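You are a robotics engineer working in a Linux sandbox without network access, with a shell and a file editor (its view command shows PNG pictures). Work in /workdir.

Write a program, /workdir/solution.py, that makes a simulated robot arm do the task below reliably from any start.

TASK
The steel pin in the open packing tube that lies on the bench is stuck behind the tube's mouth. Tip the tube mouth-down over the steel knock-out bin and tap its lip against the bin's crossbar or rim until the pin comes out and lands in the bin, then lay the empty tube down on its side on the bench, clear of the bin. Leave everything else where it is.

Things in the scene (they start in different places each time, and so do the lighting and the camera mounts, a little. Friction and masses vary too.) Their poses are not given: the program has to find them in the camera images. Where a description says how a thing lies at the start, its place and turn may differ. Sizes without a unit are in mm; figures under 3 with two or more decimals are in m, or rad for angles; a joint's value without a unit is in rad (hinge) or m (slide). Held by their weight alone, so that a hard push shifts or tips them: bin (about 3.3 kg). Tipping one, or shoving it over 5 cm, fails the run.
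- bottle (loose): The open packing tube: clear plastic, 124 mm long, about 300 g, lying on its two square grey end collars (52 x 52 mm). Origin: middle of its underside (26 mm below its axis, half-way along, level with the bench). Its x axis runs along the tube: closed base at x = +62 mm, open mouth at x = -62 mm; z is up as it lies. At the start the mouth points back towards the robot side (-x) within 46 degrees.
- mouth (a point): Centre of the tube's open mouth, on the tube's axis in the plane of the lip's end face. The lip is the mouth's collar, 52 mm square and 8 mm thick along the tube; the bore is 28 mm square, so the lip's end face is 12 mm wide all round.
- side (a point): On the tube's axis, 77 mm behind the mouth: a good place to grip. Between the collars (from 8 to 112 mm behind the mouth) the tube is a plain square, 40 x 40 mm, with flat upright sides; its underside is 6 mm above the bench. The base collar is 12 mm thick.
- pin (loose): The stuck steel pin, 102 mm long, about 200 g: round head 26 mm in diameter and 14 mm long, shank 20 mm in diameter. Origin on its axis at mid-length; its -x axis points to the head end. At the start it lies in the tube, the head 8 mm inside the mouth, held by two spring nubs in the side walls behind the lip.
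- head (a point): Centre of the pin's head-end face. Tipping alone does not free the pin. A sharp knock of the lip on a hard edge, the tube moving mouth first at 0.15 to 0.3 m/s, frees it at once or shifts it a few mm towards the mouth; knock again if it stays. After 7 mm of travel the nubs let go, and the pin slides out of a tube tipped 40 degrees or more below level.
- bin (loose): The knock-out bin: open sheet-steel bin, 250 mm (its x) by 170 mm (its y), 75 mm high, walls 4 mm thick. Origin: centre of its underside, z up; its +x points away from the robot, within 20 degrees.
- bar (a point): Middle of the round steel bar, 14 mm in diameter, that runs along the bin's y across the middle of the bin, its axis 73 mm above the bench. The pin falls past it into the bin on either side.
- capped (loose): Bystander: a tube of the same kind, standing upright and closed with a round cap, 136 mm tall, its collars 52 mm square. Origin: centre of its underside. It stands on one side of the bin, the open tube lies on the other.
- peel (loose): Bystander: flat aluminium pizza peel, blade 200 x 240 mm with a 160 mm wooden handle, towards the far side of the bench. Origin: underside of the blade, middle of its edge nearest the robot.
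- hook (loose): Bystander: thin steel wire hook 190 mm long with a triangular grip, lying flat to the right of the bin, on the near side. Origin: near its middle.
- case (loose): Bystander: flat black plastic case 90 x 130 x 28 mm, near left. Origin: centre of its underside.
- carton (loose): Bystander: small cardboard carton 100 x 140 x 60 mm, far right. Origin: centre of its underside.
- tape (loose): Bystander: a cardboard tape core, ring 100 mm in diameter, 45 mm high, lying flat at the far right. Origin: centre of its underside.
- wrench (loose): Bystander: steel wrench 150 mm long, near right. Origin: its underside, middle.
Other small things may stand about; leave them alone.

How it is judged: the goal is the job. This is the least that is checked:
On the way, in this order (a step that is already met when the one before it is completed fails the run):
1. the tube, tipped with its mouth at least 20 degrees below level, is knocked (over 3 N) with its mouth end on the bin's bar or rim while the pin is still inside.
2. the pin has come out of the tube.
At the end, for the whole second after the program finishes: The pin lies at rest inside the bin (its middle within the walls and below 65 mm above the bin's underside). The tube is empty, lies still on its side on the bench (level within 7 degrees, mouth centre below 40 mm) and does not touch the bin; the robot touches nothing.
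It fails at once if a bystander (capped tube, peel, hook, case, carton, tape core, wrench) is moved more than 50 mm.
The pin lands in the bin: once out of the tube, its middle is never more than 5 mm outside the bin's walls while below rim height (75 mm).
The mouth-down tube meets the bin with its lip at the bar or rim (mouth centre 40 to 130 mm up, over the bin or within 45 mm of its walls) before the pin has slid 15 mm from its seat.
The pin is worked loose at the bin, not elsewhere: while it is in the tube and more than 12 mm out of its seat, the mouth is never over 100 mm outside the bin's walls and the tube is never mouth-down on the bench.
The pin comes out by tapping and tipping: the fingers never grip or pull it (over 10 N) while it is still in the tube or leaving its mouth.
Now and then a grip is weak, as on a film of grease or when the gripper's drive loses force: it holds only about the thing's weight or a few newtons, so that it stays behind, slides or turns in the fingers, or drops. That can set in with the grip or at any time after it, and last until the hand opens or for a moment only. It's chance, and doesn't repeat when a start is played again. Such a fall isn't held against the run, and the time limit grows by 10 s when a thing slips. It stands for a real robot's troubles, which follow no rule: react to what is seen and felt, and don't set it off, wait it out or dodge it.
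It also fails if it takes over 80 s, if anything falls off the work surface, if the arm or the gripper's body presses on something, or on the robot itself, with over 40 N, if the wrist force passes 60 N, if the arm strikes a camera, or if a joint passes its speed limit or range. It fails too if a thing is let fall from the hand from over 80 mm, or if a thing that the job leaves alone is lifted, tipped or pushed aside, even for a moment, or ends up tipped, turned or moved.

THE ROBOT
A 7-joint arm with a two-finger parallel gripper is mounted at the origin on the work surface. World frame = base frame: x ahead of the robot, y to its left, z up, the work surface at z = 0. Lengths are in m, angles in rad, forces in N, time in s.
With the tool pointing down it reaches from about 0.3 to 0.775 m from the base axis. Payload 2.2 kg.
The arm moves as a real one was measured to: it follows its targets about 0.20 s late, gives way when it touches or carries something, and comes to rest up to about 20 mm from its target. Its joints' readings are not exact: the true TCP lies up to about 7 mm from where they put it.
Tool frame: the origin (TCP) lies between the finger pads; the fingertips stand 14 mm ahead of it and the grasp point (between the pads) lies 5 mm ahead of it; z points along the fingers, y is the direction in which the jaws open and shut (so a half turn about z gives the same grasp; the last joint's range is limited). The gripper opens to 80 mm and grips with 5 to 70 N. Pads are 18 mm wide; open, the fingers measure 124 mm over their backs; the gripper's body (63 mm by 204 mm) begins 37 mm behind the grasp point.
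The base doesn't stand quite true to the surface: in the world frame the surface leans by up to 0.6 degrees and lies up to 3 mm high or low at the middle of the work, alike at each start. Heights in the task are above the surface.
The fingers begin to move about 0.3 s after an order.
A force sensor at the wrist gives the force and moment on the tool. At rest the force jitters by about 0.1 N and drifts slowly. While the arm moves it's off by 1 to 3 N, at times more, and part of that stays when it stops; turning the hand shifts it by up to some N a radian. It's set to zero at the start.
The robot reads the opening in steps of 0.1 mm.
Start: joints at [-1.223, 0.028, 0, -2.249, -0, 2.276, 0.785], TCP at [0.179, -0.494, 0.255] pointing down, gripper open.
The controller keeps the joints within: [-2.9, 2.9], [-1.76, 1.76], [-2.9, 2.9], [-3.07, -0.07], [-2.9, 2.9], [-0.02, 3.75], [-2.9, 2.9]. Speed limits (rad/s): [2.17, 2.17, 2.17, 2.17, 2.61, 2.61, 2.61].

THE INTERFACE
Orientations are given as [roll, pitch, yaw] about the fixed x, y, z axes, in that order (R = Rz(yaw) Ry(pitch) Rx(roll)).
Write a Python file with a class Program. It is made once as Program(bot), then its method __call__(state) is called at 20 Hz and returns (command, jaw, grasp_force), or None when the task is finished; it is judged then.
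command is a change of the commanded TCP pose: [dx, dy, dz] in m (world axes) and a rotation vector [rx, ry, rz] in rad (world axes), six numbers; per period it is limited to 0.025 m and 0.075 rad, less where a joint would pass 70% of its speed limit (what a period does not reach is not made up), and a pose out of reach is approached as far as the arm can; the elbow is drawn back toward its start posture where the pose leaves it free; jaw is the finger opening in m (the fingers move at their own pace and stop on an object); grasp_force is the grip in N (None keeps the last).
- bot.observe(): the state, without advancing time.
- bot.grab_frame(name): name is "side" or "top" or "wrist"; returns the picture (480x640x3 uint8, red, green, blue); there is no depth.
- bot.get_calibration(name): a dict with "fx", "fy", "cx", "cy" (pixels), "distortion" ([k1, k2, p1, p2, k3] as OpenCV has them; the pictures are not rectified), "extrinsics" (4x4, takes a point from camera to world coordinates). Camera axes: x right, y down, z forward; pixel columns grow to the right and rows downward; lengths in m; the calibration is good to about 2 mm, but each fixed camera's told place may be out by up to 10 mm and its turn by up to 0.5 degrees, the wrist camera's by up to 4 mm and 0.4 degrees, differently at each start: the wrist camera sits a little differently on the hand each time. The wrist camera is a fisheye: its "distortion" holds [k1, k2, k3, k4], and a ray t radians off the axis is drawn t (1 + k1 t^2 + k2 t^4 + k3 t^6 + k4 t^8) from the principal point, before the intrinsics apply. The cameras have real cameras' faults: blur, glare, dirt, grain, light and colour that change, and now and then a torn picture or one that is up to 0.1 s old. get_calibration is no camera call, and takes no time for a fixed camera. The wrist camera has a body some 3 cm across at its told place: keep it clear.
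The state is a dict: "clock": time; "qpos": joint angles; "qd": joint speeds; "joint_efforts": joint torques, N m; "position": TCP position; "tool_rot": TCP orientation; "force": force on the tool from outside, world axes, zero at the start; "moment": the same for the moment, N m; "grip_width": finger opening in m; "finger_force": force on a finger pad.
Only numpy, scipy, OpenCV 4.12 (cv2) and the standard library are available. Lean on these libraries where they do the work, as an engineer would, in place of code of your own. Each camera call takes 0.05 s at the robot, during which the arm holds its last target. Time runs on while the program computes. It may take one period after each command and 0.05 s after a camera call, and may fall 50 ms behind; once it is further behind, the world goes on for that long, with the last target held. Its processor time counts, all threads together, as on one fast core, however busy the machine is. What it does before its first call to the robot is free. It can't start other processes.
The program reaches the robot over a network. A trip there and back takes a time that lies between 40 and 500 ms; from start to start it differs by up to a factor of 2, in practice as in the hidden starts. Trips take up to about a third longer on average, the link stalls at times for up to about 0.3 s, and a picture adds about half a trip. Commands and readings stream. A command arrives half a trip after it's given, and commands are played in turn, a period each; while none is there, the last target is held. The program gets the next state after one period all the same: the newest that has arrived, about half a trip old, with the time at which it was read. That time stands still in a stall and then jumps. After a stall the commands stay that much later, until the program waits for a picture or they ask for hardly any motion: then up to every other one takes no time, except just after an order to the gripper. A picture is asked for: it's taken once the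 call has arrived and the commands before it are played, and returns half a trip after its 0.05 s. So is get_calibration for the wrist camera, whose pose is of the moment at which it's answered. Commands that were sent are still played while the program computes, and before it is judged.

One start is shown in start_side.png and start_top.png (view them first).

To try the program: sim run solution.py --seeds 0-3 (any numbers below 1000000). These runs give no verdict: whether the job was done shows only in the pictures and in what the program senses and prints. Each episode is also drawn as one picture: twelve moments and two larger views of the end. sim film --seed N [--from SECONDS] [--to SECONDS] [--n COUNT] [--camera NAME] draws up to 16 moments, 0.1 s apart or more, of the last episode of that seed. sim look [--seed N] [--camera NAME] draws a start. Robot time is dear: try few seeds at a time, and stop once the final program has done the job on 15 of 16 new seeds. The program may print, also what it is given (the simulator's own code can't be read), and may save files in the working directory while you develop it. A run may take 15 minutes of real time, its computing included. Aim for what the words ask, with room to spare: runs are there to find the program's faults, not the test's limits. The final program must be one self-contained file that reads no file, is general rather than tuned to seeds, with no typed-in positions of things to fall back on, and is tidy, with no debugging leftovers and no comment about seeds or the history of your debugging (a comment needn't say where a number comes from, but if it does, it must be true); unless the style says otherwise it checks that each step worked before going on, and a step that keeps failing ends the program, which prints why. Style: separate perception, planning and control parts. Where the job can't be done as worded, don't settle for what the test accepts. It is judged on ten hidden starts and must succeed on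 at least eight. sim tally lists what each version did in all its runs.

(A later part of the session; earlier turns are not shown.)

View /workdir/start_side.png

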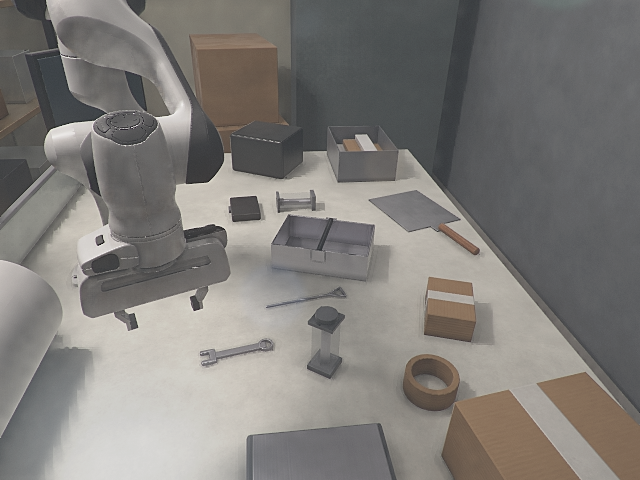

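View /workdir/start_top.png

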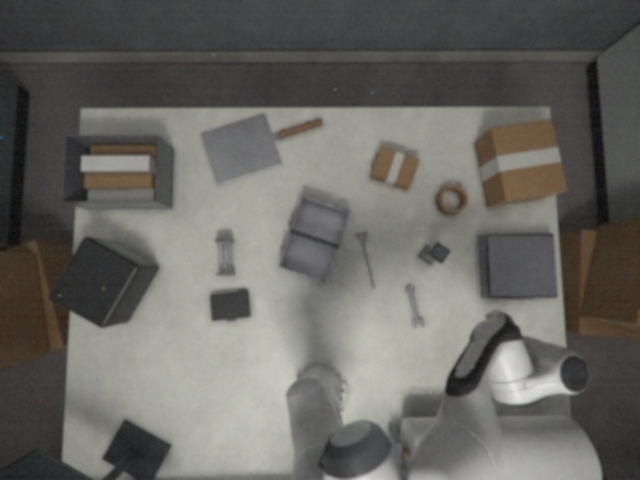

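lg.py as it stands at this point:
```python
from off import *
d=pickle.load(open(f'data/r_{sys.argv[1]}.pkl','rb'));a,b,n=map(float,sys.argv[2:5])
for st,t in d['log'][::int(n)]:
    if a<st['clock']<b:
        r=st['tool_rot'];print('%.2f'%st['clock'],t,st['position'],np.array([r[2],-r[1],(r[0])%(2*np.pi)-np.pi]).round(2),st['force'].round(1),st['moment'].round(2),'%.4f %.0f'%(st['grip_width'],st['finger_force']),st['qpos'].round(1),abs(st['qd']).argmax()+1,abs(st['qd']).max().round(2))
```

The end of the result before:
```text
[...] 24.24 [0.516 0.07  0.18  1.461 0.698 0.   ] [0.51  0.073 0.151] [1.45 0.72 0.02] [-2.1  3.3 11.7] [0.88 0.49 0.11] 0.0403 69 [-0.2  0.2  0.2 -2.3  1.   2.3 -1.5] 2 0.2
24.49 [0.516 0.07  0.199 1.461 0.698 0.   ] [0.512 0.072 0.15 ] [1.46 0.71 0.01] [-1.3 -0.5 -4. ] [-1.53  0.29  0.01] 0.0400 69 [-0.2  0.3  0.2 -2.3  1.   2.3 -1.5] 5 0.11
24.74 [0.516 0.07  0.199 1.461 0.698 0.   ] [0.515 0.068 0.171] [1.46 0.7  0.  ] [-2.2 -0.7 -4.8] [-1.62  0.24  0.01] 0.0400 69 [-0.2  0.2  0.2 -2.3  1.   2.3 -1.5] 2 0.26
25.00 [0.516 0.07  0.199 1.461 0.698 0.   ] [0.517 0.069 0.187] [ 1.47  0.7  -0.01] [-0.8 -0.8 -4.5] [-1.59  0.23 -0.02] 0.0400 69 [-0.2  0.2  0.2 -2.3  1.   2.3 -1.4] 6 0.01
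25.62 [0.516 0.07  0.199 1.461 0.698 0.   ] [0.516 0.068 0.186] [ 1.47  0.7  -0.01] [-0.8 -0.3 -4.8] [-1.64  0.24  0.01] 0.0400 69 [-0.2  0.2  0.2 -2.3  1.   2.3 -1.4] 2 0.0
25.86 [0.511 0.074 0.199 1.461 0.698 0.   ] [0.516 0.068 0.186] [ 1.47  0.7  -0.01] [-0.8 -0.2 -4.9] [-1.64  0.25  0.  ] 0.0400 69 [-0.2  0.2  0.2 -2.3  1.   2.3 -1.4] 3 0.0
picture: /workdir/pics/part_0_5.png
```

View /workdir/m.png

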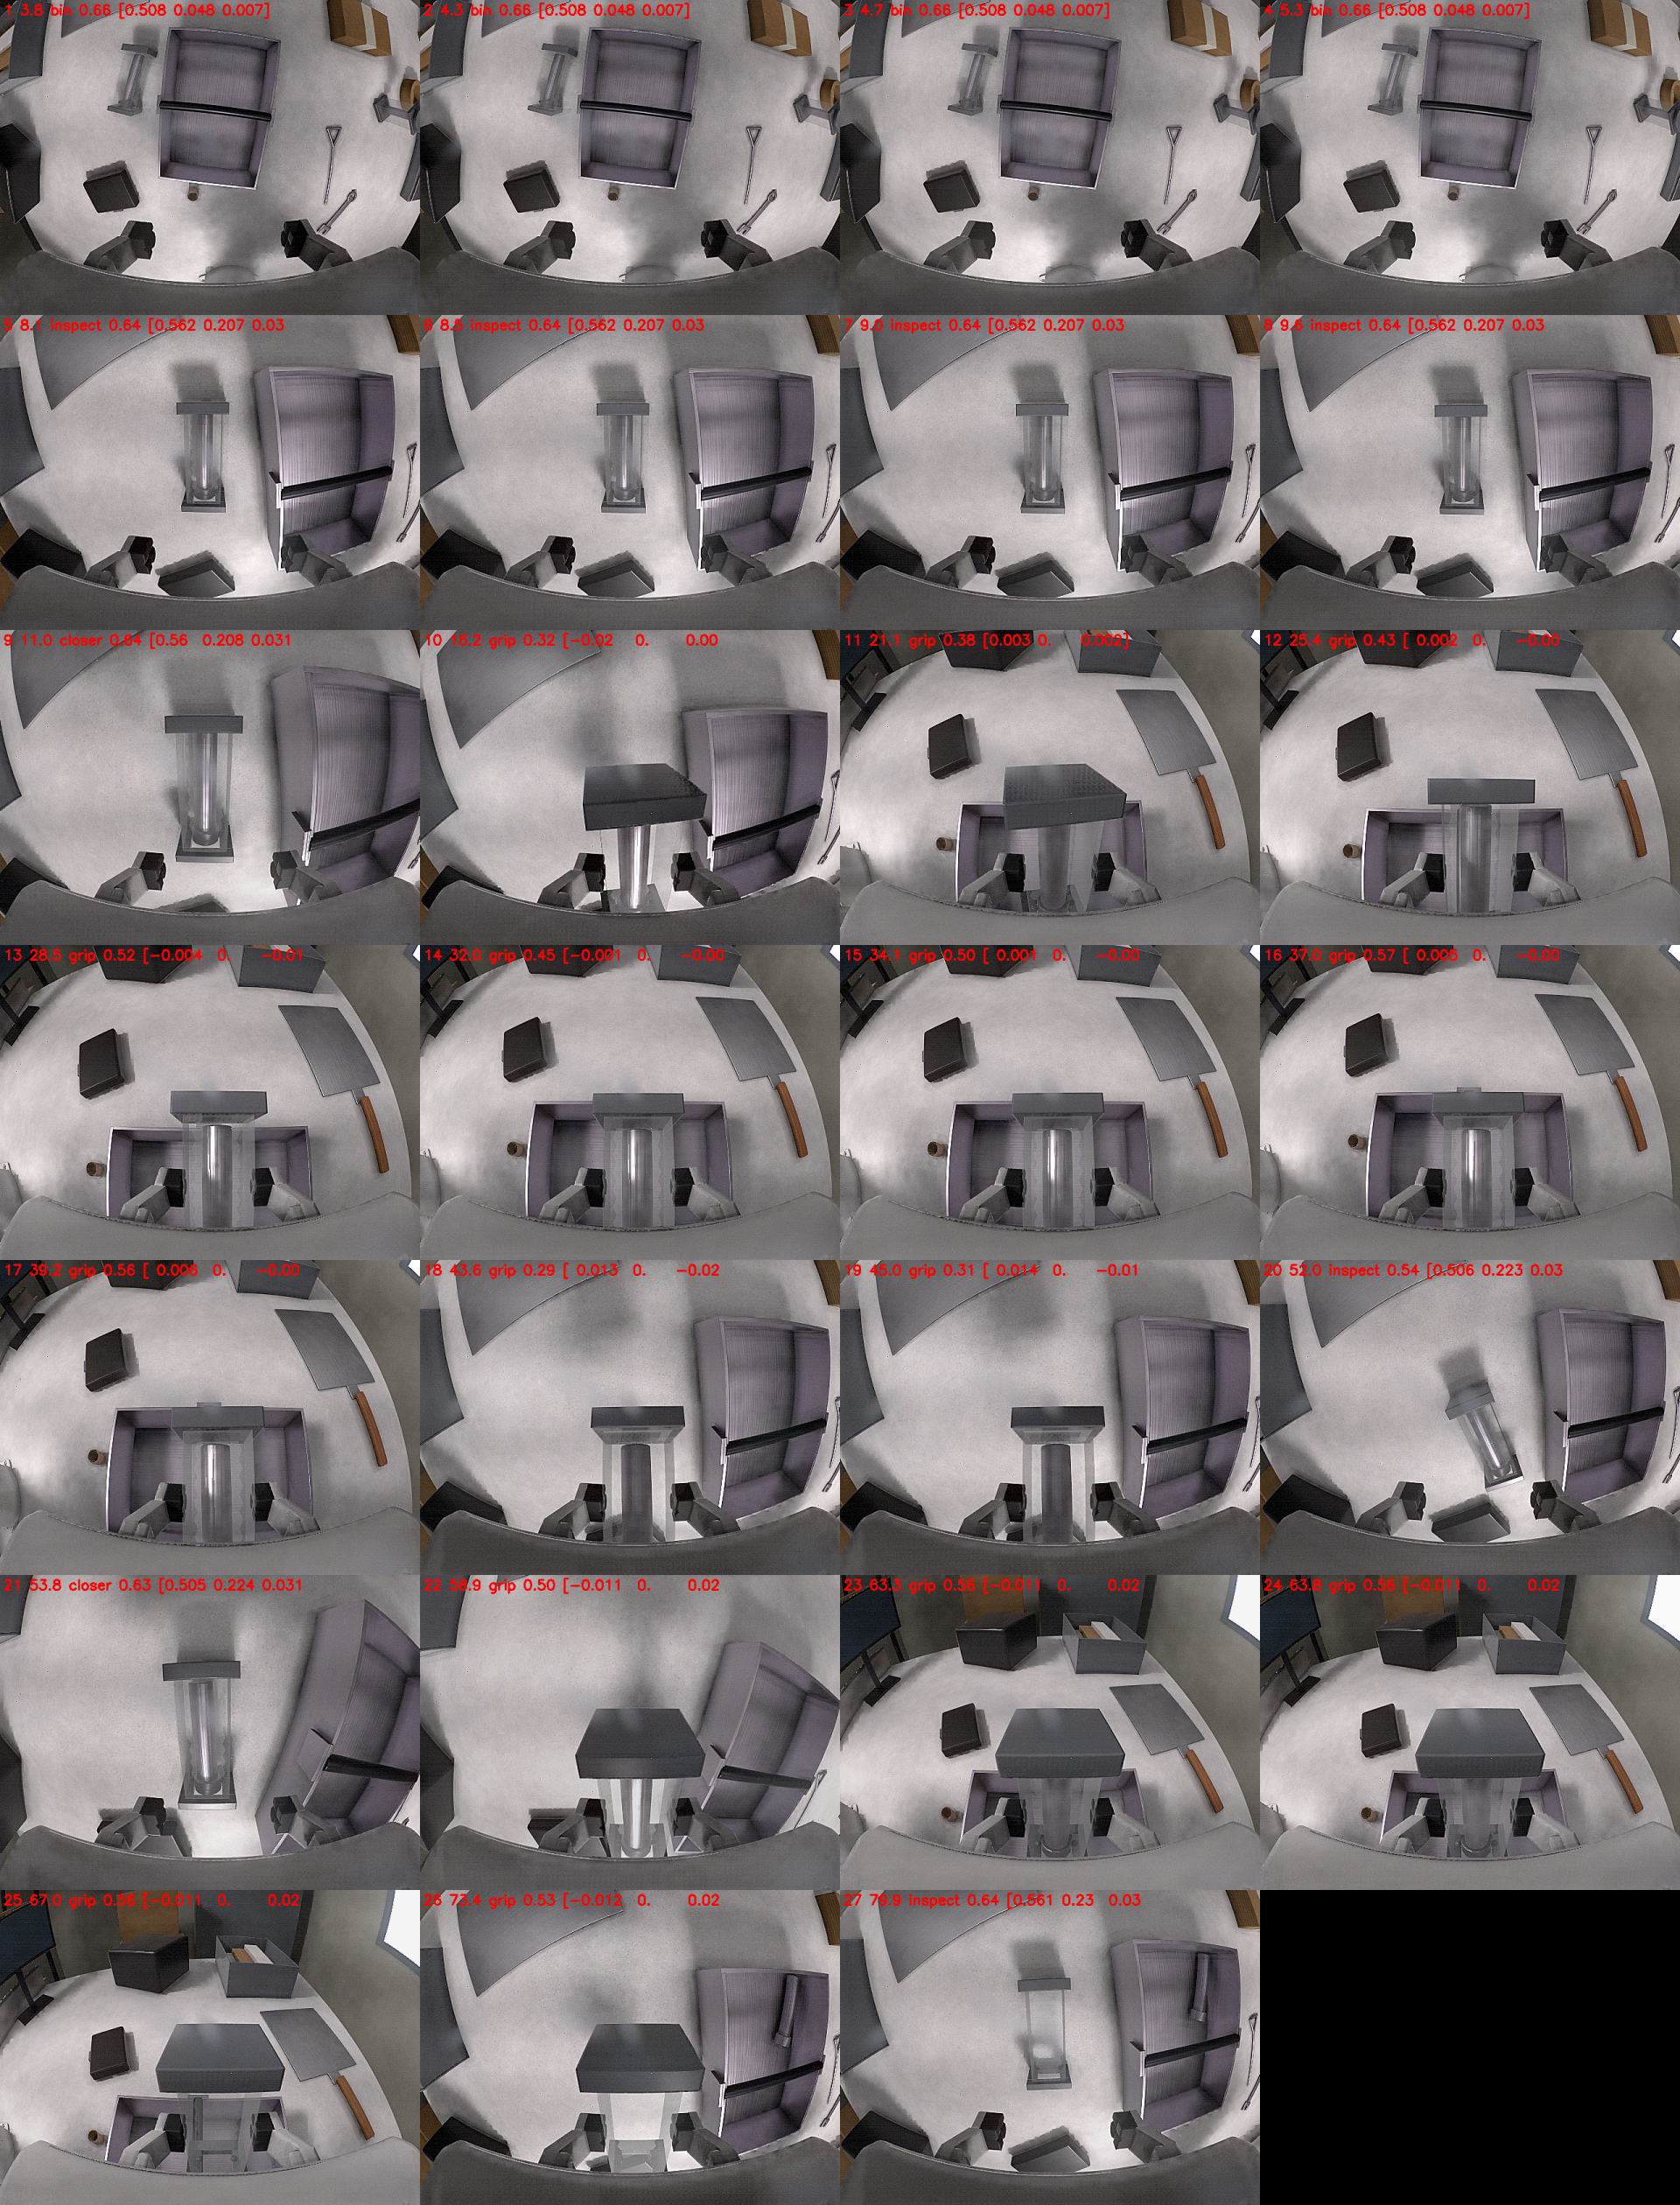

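View /workdir/pics/part_0_5.png

```bash
cd /workdir; sim film --seed 5 --from 22 --to 29.5 --n 16 --camera wrist; python3 lg.py 564_120 10 32 4 | cut -c1-220
```

View /workdir/pics/part_1_5.png

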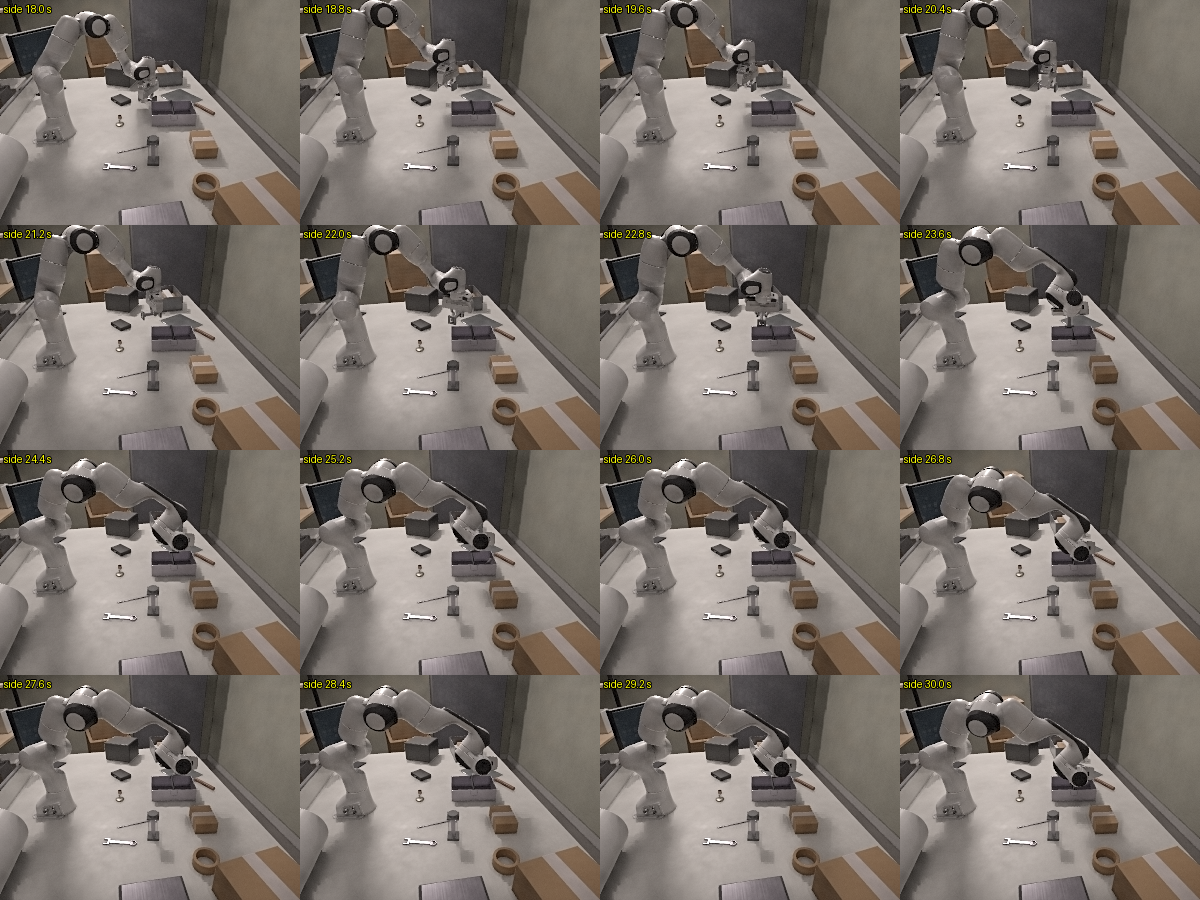

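```text
picture: /workdir/pics/part_1_5.png
10.07 [ 0.486  0.302  0.113 -0.226  0.     0.   ] [0.485 0.292 0.172] [-0.21 -0.01 -0.01] [ 0.7  0.7 -0. ] [ 0.06 -0.02 -0.01] 0.0800 0 [ 0.3  0.3  0.2 -2.1 -0.1  2.4  1.6] 4 0.0
10.30 [ 0.486  0.302  0.113 -0.226  0.     0.   ] [0.485 0.293 0.163] [-0.21 -0.   -0.01] [1.7 1.3 2.9] [ 0.06 -0.07 -0.01] 0.0800 0 [ 0.3  0.3  0.2 -2.1 -0.1  2.4  1.6] 6 0.37
10.50 [ 0.486  0.302  0.113 -0.226  0.     0.   ] [0.482 0.295 0.123] [-0.22 -0.02 -0.  ] [-0.3  0.9 -2.1] [ 0.07 -0.02 -0.01] 0.0680 0 [ 0.3  0.4  0.2 -2.2 -0.1  2.5  1.6] 2 0.34
11.32 [ 0.495  0.301  0.104 -0.224  0.    -0.069] [0.482 0.295 0.109] [-0.22 -0.01 -0.01] [ 1.   0.4 -0.1] [ 0.06 -0.03 -0.02] 0.0660 0 [ 0.4  0.4  0.2 -2.2 -0.1  2.5  1.6] 3 0.0
11.53 [ 0.511  0.3    0.081 -0.221  0.    -0.203] [0.482 0.295 0.109] [-0.22 -0.01 -0.01] [ 1.1  0.5 -0.2] [ 0.06 -0.02 -0.02] 0.0660 0 [ 0.4  0.4  0.2 -2.2 -0.1  2.5  1.6] 3 0.0
11.72 [ 0.512  0.3    0.053 -0.22   0.    -0.209] [0.485 0.293 0.108] [-0.22 -0.01 -0.04] [0.8 0.2 0.7] [ 0.11 -0.01 -0.03] 0.0660 0 [ 0.4  0.4  0.1 -2.1 -0.1  2.5  1.6] 6 0.36
11.93 [ 0.512  0.3    0.044 -0.22   0.    -0.209] [0.495 0.29  0.097] [-0.21 -0.01 -0.14] [1.7 0.1 0.9] [ 0.2  -0.07 -0.  ] 0.0660 0 [ 0.5  0.5  0.1 -2.  -0.2  2.4  1.7] 4 0.52
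12.09 [ 0.512  0.3    0.044 -0.22   0.    -0.209] [0.501 0.294 0.075] [-0.21 -0.01 -0.18] [ 2.2  1.6 -0.8] [ 0.37 -0.13  0.  ] 0.0660 0 [ 0.5  0.5  0.1 -2.  -0.2  2.4  1.7] 2 0.42
12.56 [ 0.514  0.302  0.043 -0.22   0.    -0.209] [0.506 0.293 0.043] [-0.22 -0.02 -0.21] [1.1 0.5 0.1] [ 0.34 -0.09 -0.01] 0.0660 0 [ 0.5  0.6  0.  -1.9 -0.2  2.4  1.7] 1 0.04
12.77 [ 0.519  0.307  0.041 -0.22   0.    -0.209] [0.507 0.294 0.044] [-0.21 -0.01 -0.21] [1.2 0.4 0.2] [ 0.36 -0.1  -0.02] 0.0660 0 [ 0.5  0.6  0.  -1.9 -0.2  2.4  1.7] 1 0.01
12.97 [ 0.519  0.307  0.041 -0.22   0.    -0.209] [0.508 0.294 0.045] [-0.21 -0.01 -0.21] [ 1.3 -0.  -0.2] [ 0.33 -0.08 -0.02] 0.0660 0 [ 0.5  0.6  0.  -1.9 -0.2  2.4  1.7] 4 0.04
13.16 [ 0.519  0.307  0.041 -0.22   0.    -0.209] [0.512 0.298 0.045] [-0.21 -0.   -0.21] [1.8 0.6 0.3] [ 0.38 -0.1  -0.01] 0.0660 0 [ 0.5  0.6  0.  -1.9 -0.2  2.4  1.7] 4 0.1
13.62 [ 0.517  0.307  0.039 -0.22   0.    -0.209] [0.514 0.3   0.042] [-0.21  0.   -0.21] [1.2 0.2 0.5] [ 0.37 -0.07 -0.01] 0.0660 0 [ 0.6  0.7 -0.  -1.9 -0.2  2.4  1.7] 1 0.02
13.81 [ 0.517  0.307  0.038 -0.22   0.    -0.209] [0.515 0.3   0.042] [-0.21  0.   -0.21] [1.1 0.7 0.3] [ 0.38 -0.07 -0.02] 0.0660 0 [ 0.6  0.7 -0.  -1.9 -0.2  2.4  1.7] 5 0.01
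14.01 [ 0.517  0.307  0.038 -0.22   0.    -0.209] [0.514 0.3   0.041] [-0.21  0.   -0.21] [1.1 0.7 0.2] [ 0.36 -0.09 -0.02] 0.0660 0 [ 0.6  0.7 -0.  -1.9 -0.2  2.4  1.7] 1 0.03
14.46 [ 0.517  0.307  0.038 -0.22   0.    -0.209] [0.513 0.3   0.04 ] [-0.21  0.   -0.22] [1.3 0.4 0.1] [ 0.37 -0.07 -0.02] 0.0660 0 [ 0.6  0.7 -0.  -1.9 -0.2  2.4  1.7] 3 0.02
14.65 [ 0.517  0.307  0.038 -0.22   0.    -0.209] [0.513 0.3   0.04 ] [-0.21  0.   -0.22] [1.3 0.4 0.1] [ 0.37 -0.08 -0.02] 0.0660 0 [ 0.6  0.7 -0.  -1.9 -0.2  2.4  1.7] 1 0.01
14.86 [ 0.517  0.307  0.038 -0.22   0.    -0.209] [0.513 0.3   0.04 ] [-0.21  0.   -0.22] [ 1.1  0.4 -0.2] [ 0.37 -0.08 -0.02] 0.0660 0 [ 0.6  0.7 -0.  -1.9 -0.2  2.4  1.7] 3 0.02
15.06 [ 0.517  0.307  0.038 -0.22   0.    -0.209] [0.513 0.3   0.04 ] [-0.22  0.   -0.22] [1.  0.5 0. ] [ 0.37 -0.08 -0.02] 0.0575 0 [ 0.6  0.7 -0.  -1.9 -0.2  2.4  1.7] 3 0.01
15.25 [ 0.517  0.307  0.038 -0.22   0.    -0.209] [0.513 0.3   0.04 ] [-0.22  0.   -0.22] [ 1.2 -0.3  0.9] [ 0.32 -0.09  0.04] 0.0424 67 [ 0.6  0.7 -0.  -1.9 -0.2  2.4  1.7] 3 0.01
15.73 [ 0.517  0.307  0.047 -0.22   0.    -0.209] [0.513 0.3   0.04 ] [-0.22  0.   -0.22] [ 1.3  0.1 -0.1] [ 0.44 -0.13  0.06] 0.0424 67 [ 0.6  0.7 -0.  -1.9 -0.2  2.4  1.7] 1 0.01
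15.94 [ 0.517  0.307  0.084 -0.22   0.    -0.207] [0.513 0.3   0.04 ] [-0.22  0.   -0.22] [1.4 0.2 0.2] [ 0.45 -0.11  0.04] 0.0424 67 [ 0.6  0.7 -0.  -1.9 -0.2  2.4  1.7] 5 0.01
16.15 [ 0.515  0.304  0.119 -0.22   0.    -0.113] [0.513 0.3   0.04 ] [-0.22  0.   -0.22] [ 1.  -0.  -4.3] [ 0.5  -0.09 -0.  ] 0.0424 67 [ 0.6  0.7 -0.  -1.9 -0.2  2.4  1.7] 5 0.02
16.34 [ 0.512  0.3    0.151 -0.22   0.    -0.008] [0.515 0.302 0.048] [-0.22  0.01 -0.22] [ 0.8  0.4 -7.9] [ 0.59 -0.15 -0.03] 0.0424 67 [ 0.6  0.6 -0.  -1.9 -0.2  2.4  1.7] 2 0.2
16.55 [ 0.512  0.3    0.154 -0.22   0.     0.   ] [0.521 0.307 0.083] [-0.23  0.01 -0.16] [ 1.1  0.7 -7.1] [ 0.58 -0.23 -0.01] 0.0424 67 [ 0.6  0.6 -0.  -1.9 -0.1  2.4  1.7] 2 0.47
16.75 [ 0.512  0.3    0.154 -0.22   0.     0.   ] [0.522 0.303 0.124] [-0.23  0.   -0.07] [ 1.8  0.5 -3.6] [ 0.27 -0.18 -0.02] 0.0424 67 [ 0.6  0.5 -0.  -2.  -0.1  2.4  1.6] 2 0.49
16.94 [ 0.512  0.3    0.154 -0.22   0.     0.   ] [0.518 0.295 0.143] [-0.23 -0.   -0.04] [ 1.3  0.1 -4.7] [ 0.02 -0.13 -0.01] 0.0424 67 [ 0.5  0.4 -0.  -2.  -0.   2.4  1.6] 4 0.17
18.10 [ 0.512  0.3    0.154 -0.22   0.     0.   ] [0.511 0.294 0.139] [-0.23 -0.01 -0.04] [ 1.   0.3 -6.5] [ 0.11 -0.13 -0.  ] 0.0424 67 [ 0.5  0.4 -0.  -2.  -0.   2.4  1.6] 7 0.0
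18.31 [ 0.512  0.3    0.154 -0.22   0.     0.   ] [0.511 0.294 0.139] [-0.23 -0.01 -0.04] [ 1.   0.3 -6.3] [ 0.11 -0.13 -0.02] 0.0424 67 [ 0.5  0.4 -0.  -2.  -0.   2.4  1.6] 1 0.0
19.47 [ 0.512  0.298  0.154 -0.191  0.     0.   ] [0.511 0.294 0.139] [-0.23 -0.01 -0.04] [ 1.1  0.3 -6.3] [ 0.11 -0.13 -0.02] 0.0424 67 [ 0.5  0.4 -0.  -2.  -0.   2.4  1.6] 5 0.0
19.68 [ 0.514  0.294  0.154 -0.108  0.     0.   ] [0.511 0.294 0.139] [-0.23 -0.01 -0.04] [ 1.   0.4 -6.3] [ 0.11 -0.13 -0.02] 0.0424 67 [ 0.5  0.4 -0.  -2.  -0.   2.4  1.6] 7 0.0
19.87 [0.515 0.287 0.155 0.017 0.    0.   ] [0.511 0.294 0.139] [-0.21 -0.01 -0.04] [ 0.7  0.5 -6.1] [ 0.13 -0.12 -0.03] 0.0424 67 [ 0.5  0.4 -0.  -2.  -0.   2.4  1.5] 7 0.19
20.08 [0.518 0.278 0.156 0.176 0.    0.   ] [0.512 0.291 0.138] [-0.14 -0.01 -0.04] [ 1.1  1.4 -5.4] [ 0.15 -0.11 -0.03] 0.0424 67 [ 0.5  0.4 -0.  -2.1 -0.   2.4  1.5] 7 0.45
20.27 [0.52  0.268 0.157 0.358 0.    0.   ] [0.514 0.286 0.138] [-0.06 -0.02 -0.03] [ 1.3  0.2 -5.4] [ 0.12 -0.13 -0.03] 0.0424 67 [ 0.5  0.4  0.  -2.1 -0.   2.4  1.4] 7 0.61
20.48 [0.523 0.257 0.158 0.554 0.    0.   ] [0.517 0.278 0.138] [ 0.09 -0.02 -0.02] [-0.4  1.5 -6. ] [ 0.11 -0.14 -0.01] 0.0424 67 [ 0.5  0.4  0.  -2.1 -0.   2.4  1.2] 7 0.85
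20.68 [0.526 0.246 0.159 0.753 0.    0.   ] [0.519 0.269 0.139] [ 0.26 -0.03 -0.01] [ 1.3  1.6 -5.7] [ 0.09 -0.15 -0.03] 0.0424 67 [ 0.4  0.4  0.  -2.1 -0.   2.4  1. ] 7 0.99
20.86 [0.529 0.235 0.161 0.947 0.    0.   ] [0.522 0.26  0.14 ] [ 0.42 -0.03 -0.  ] [ 1.4  1.  -6.4] [ 0.08 -0.15 -0.01] 0.0424 67 [ 0.4  0.4  0.1 -2.1 -0.   2.4  0.9] 7 1.06
21.07 [0.531 0.225 0.162 1.124 0.    0.   ] [0.525 0.248 0.142] [ 0.63 -0.03  0.01] [ 1.   1.6 -6.4] [ 0.06 -0.14 -0.01] 0.0424 67 [ 0.4  0.4  0.1 -2.1 -0.   2.4  0.6] 7 1.08
21.27 [0.533 0.217 0.163 1.277 0.    0.   ] [0.527 0.238 0.143] [ 0.83 -0.02  0.02] [ 1.9  0.4 -5.7] [ 0.05 -0.14  0.  ] 0.0424 67 [ 0.3  0.4  0.1 -2.1 -0.   2.4  0.4] 7 1.05
21.48 [0.536 0.208 0.165 1.394 0.033 0.   ] [0.53  0.227 0.144] [ 1.02 -0.02  0.03] [ 0.9  0.2 -6.4] [ 0.04 -0.14 -0.01] 0.0424 67 [ 0.3  0.4  0.1 -2.1 -0.   2.4  0.2] 7 0.96
21.68 [0.539 0.195 0.17  1.465 0.138 0.   ] [0.533 0.218 0.145] [ 1.18 -0.01  0.03] [ 1.8  1.7 -5.6] [ 0.03 -0.13  0.  ] 0.0424 67 [ 0.3  0.4  0.1 -2.1 -0.   2.4  0. ] 7 0.83
21.88 [0.542 0.182 0.176 1.484 0.294 0.   ] [0.535 0.21  0.146] [1.32 0.   0.03] [ 0.3  2.1 -5.6] [ 0.   -0.12  0.02] 0.0424 67 [ 0.2  0.4  0.1 -2.1 -0.   2.4 -0.1] 7 0.79
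22.07 [0.546 0.167 0.184 1.484 0.482 0.   ] [0.539 0.201 0.149] [1.41 0.07 0.03] [ 1.7  1.9 -7.3] [-0.14 -0.09  0.01] 0.0424 67 [ 0.2  0.3  0.2 -2.1  0.   2.5 -0.3] 7 1.16
22.27 [0.55  0.151 0.193 1.484 0.681 0.   ] [0.542 0.187 0.155] [1.45 0.21 0.05] [ 2.1  1.3 -6.4] [-0.57 -0.08  0.01] 0.0424 67 [ 0.1  0.3  0.2 -2.2  0.3  2.5 -0.6] 7 1.36
22.48 [0.554 0.136 0.201 1.484 0.871 0.   ] [0.547 0.17  0.164] [1.45 0.4  0.04] [ 2.   1.3 -6.3] [-1.06 -0.06 -0.01] 0.0424 67 [-0.   0.3  0.3 -2.2  0.5  2.5 -0.9] 7 1.43
22.68 [0.558 0.123 0.208 1.484 1.032 0.   ] [0.549 0.152 0.17 ] [1.45 0.57 0.04] [ 2.1  2.2 -5.6] [-1.51  0.04 -0.01] 0.0424 67 [-0.1  0.3  0.3 -2.2  0.8  2.4 -1.1] 7 1.22
22.88 [0.56  0.114 0.213 1.484 1.144 0.   ] [0.547 0.133 0.178] [1.44 0.76 0.05] [ 1.5  1.  -6.9] [-2.    0.14  0.01] 0.0424 67 [-0.2  0.3  0.3 -2.2  1.   2.3 -1.4] 7 0.84
23.08 [0.561 0.111 0.215 1.484 1.187 0.   ] [0.545 0.119 0.19 ] [1.44 0.92 0.05] [ 0.9  0.1 -5.9] [-2.23  0.19  0.03] 0.0424 67 [-0.3  0.3  0.3 -2.2  1.1  2.2 -1.5] 6 0.65
23.28 [0.561 0.111 0.215 1.484 1.187 0.   ] [0.547 0.11  0.196] [1.43 1.05 0.05] [ 1.4  0.5 -5.5] [-2.41  0.21  0.01] 0.0424 67 [-0.4  0.3  0.3 -2.2  1.2  2.1 -1.6] 6 0.44
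23.48 [0.561 0.111 0.215 1.484 1.187 0.   ] [0.55  0.104 0.198] [1.43 1.12 0.05] [ 1.4  0.8 -5.7] [-2.53  0.22  0.01] 0.0424 67 [-0.4  0.4  0.3 -2.2  1.2  2.  -1.6] 6 0.16
24.62 [0.561 0.111 0.215 1.484 1.187 0.   ] [0.552 0.106 0.198] [1.44 1.14 0.05] [ 1.3  0.6 -5.9] [-2.56  0.21  0.01] 0.0424 67 [-0.4  0.4  0.3 -2.1  1.2  2.  -1.6] 2 0.0
24.82 [0.561 0.111 0.215 1.484 1.187 0.   ] [0.552 0.106 0.198] [1.44 1.14 0.05] [ 1.2  0.6 -5.7] [-2.56  0.23  0.01] 0.0424 67 [-0.4  0.4  0.3 -2.1  1.2  2.  -1.6] 5 0.0
25.01 [0.561 0.111 0.215 1.484 1.187 0.   ] [0.552 0.106 0.198] [1.44 1.14 0.05] [ 1.3  0.6 -5.9] [-2.57  0.23  0.01] 0.0424 67 [-0.4  0.4  0.3 -2.1  1.2  2.  -1.6] 1 0.0
26.06 [0.569 0.116 0.219 1.484 1.187 0.   ] [0.552 0.106 0.199] [1.44 1.14 0.05] [ 1.1  0.6 -5.8] [-2.57  0.22  0.01] 0.0424 67 [-0.4  0.4  0.3 -2.1  1.2  2.  -1.6] 7 0.0
26.39 [0.569 0.116 0.219 1.484 1.187 0.   ] [0.552 0.106 0.199] [1.44 1.14 0.05] [ 1.2  0.7 -5.9] [-2.56  0.22  0.01] 0.0424 67 [-0.4  0.4  0.3 -2.1  1.2  2.  -1.6] 2 0.0
26.58 [0.569 0.116 0.219 1.484 1.187 0.   ] [0.553 0.106 0.199] [1.45 1.14 0.04] [ 0.8  0.8 -6.7] [-2.6   0.24  0.05] 0.0424 67 [-0.4  0.4  0.3 -2.1  1.2  2.  -1.6] 4 0.04
27.12 [0.569 0.116 0.219 1.484 1.187 0.   ] [0.559 0.111 0.203] [1.48 1.15 0.01] [ 1.3  0.8 -5.8] [-2.58  0.22  0.01] 0.0424 67 [-0.4  0.4  0.3 -2.1  1.2  2.  -1.6] 2 0.01
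27.34 [0.569 0.116 0.18  1.484 1.187 0.   ] [0.559 0.111 0.203] [1.48 1.15 0.01] [ 1.2  0.9 -6. ] [-2.58  0.22  0.01] 0.0424 67 [-0.4  0.4  0.3 -2.1  1.2  2.  -1.6] 2 0.0
27.54 [0.569 0.116 0.141 1.484 1.187 0.   ] [0.56  0.111 0.203] [1.48 1.15 0.01] [ 1.4  0.9 -5.9] [-2.57  0.22  0.01] 0.0424 67 [-0.4  0.4  0.3 -2.1  1.2  2.  -1.6] 1 0.01
27.75 [0.569 0.116 0.17  1.484 1.187 0.   ] [0.558 0.111 0.19 ] [1.46 1.15 0.03] [ 0.5  2.1 -3.8] [-2.3   0.19 -0.01] 0.0424 67 [-0.4  0.4  0.3 -2.1  1.2  2.  -1.6] 2 0.33
27.95 [0.569 0.116 0.209 1.484 1.187 0.   ] [0.557 0.112 0.157] [1.45 1.18 0.05] [-3.5  1.7 15.5] [1.91 0.58 0.84] 0.0423 68 [-0.4  0.5  0.3 -2.1  1.2  2.  -1.7] 2 0.23
28.15 [0.569 0.116 0.219 1.484 1.187 0.   ] [0.562 0.112 0.158] [1.46 1.18 0.04] [ 0.2  0.4 -4.4] [-2.31  0.25  0.05] 0.0420 67 [-0.4  0.5  0.4 -2.1  1.2  2.  -1.7] 4 0.03
28.35 [0.569 0.116 0.219 1.484 1.187 0.   ] [0.567 0.113 0.173] [1.48 1.18 0.01] [ 1.6  1.1 -6.2] [-2.37  0.23 -0.01] 0.0420 67 [-0.4  0.5  0.4 -2.1  1.2  2.  -1.7] 2 0.27
28.55 [0.569 0.116 0.219 1.484 1.187 0.   ] [0.573 0.113 0.202] [ 1.51  1.17 -0.03] [ 2.3  0.8 -3.6] [-2.02  0.16 -0.09] 0.0420 67 [-0.4  0.4  0.4 -2.1  1.2  2.  -1.6] 2 0.19
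28.74 [0.569 0.116 0.219 1.484 1.187 0.   ] [0.574 0.113 0.208] [ 1.51  1.17 -0.04] [ 1.9  0.5 -3.7] [-2.07  0.16 -0.12] 0.0420 67 [-0.4  0.4  0.4 -2.1  1.2  2.  -1.6] 4 0.03
29.91 [0.569 0.116 0.219 1.484 1.187 0.   ] [0.571 0.113 0.206] [ 1.5   1.17 -0.02] [ 1.6  0.8 -3.6] [-2.11  0.19 -0.04] 0.0420 67 [-0.4  0.4  0.4 -2.1  1.2  2.  -1.6] 6 0.0
30.09 [0.557 0.114 0.219 1.484 1.187 0.   ] [0.571 0.113 0.206] [ 1.5   1.17 -0.02] [ 1.6  0.9 -3.6] [-2.12  0.2  -0.03] 0.0420 67 [-0.4  0.4  0.4 -2.1  1.2  2.  -1.6] 2 0.0
30.31 [0.535 0.11  0.219 1.484 1.187 0.   ] [0.571 0.113 0.206] [ 1.5   1.17 -0.02] [ 1.5  0.9 -3.5] [-2.09  0.18 -0.04] 0.0420 67 [-0.4  0.4  0.4 -2.1  1.2  2.  -1.6] 4 0.0
30.50 [0.52  0.108 0.221 1.484 1.187 0.   ] [0.568 0.113 0.204] [1.48 1.17 0.  ] [ 2.   0.9 -4. ] [-2.11  0.15 -0.12] 0.0420 67 [-0.4  0.4  0.4 -2.1  1.2  2.  -1.6] 4 0.14
30.68 [0.52  0.107 0.238 1.484 1.187 0.   ] [0.553 0.109 0.202] [1.45 1.17 0.03] [ 2.2  1.6 -4.5] [-2.15  0.12 -0.08] 0.0420 67 [-0.4  0.4  0.4 -2.1  1.2  2.  -1.6] 4 0.31
30.91 [0.52  0.107 0.239 1.484 1.187 0.   ] [0.53  0.105 0.202] [1.44 1.17 0.05] [ 0.8  0.9 -4.7] [-2.25  0.22  0.07] 0.0411 68 [-0.5  0.3  0.4 -2.2  1.2  2.  -1.6] 4 0.23
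31.11 [0.52  0.107 0.239 1.484 1.187 0.   ] [0.524 0.104 0.214] [1.47 1.17 0.02] [ 0.6  0.5 -2.8] [-2.14  0.19  0.07] 0.0407 67 [-0.5  0.3  0.4 -2.2  1.2  1.9 -1.6] 2 0.21
31.55 [0.52  0.107 0.239 1.484 1.187 0.   ] [0.521 0.103 0.224] [ 1.5   1.16 -0.01] [ 1.8  0.6 -3.8] [-2.17  0.2   0.02] 0.0403 68 [-0.5  0.3  0.4 -2.2  1.2  1.9 -1.6] 3 0.02
31.73 [0.518 0.12  0.239 1.484 1.11  0.   ] [0.521 0.103 0.223] [ 1.5   1.16 -0.  ] [ 1.5  0.9 -3.7] [-2.17  0.19  0.  ] 0.0403 68 [-0.5  0.3  0.4 -2.2  1.2  1.9 -1.6] 5 0.0
31.94 [0.515 0.15  0.239 1.484 0.935 0.   ] [0.521 0.102 0.224] [ 1.5   1.16 -0.  ] [ 1.4  0.9 -3.9] [-2.14  0.19  0.01] 0.0403 68 [-0.5  0.3  0.4 -2.2  1.2  1.9 -1.6] 3 0.02
```

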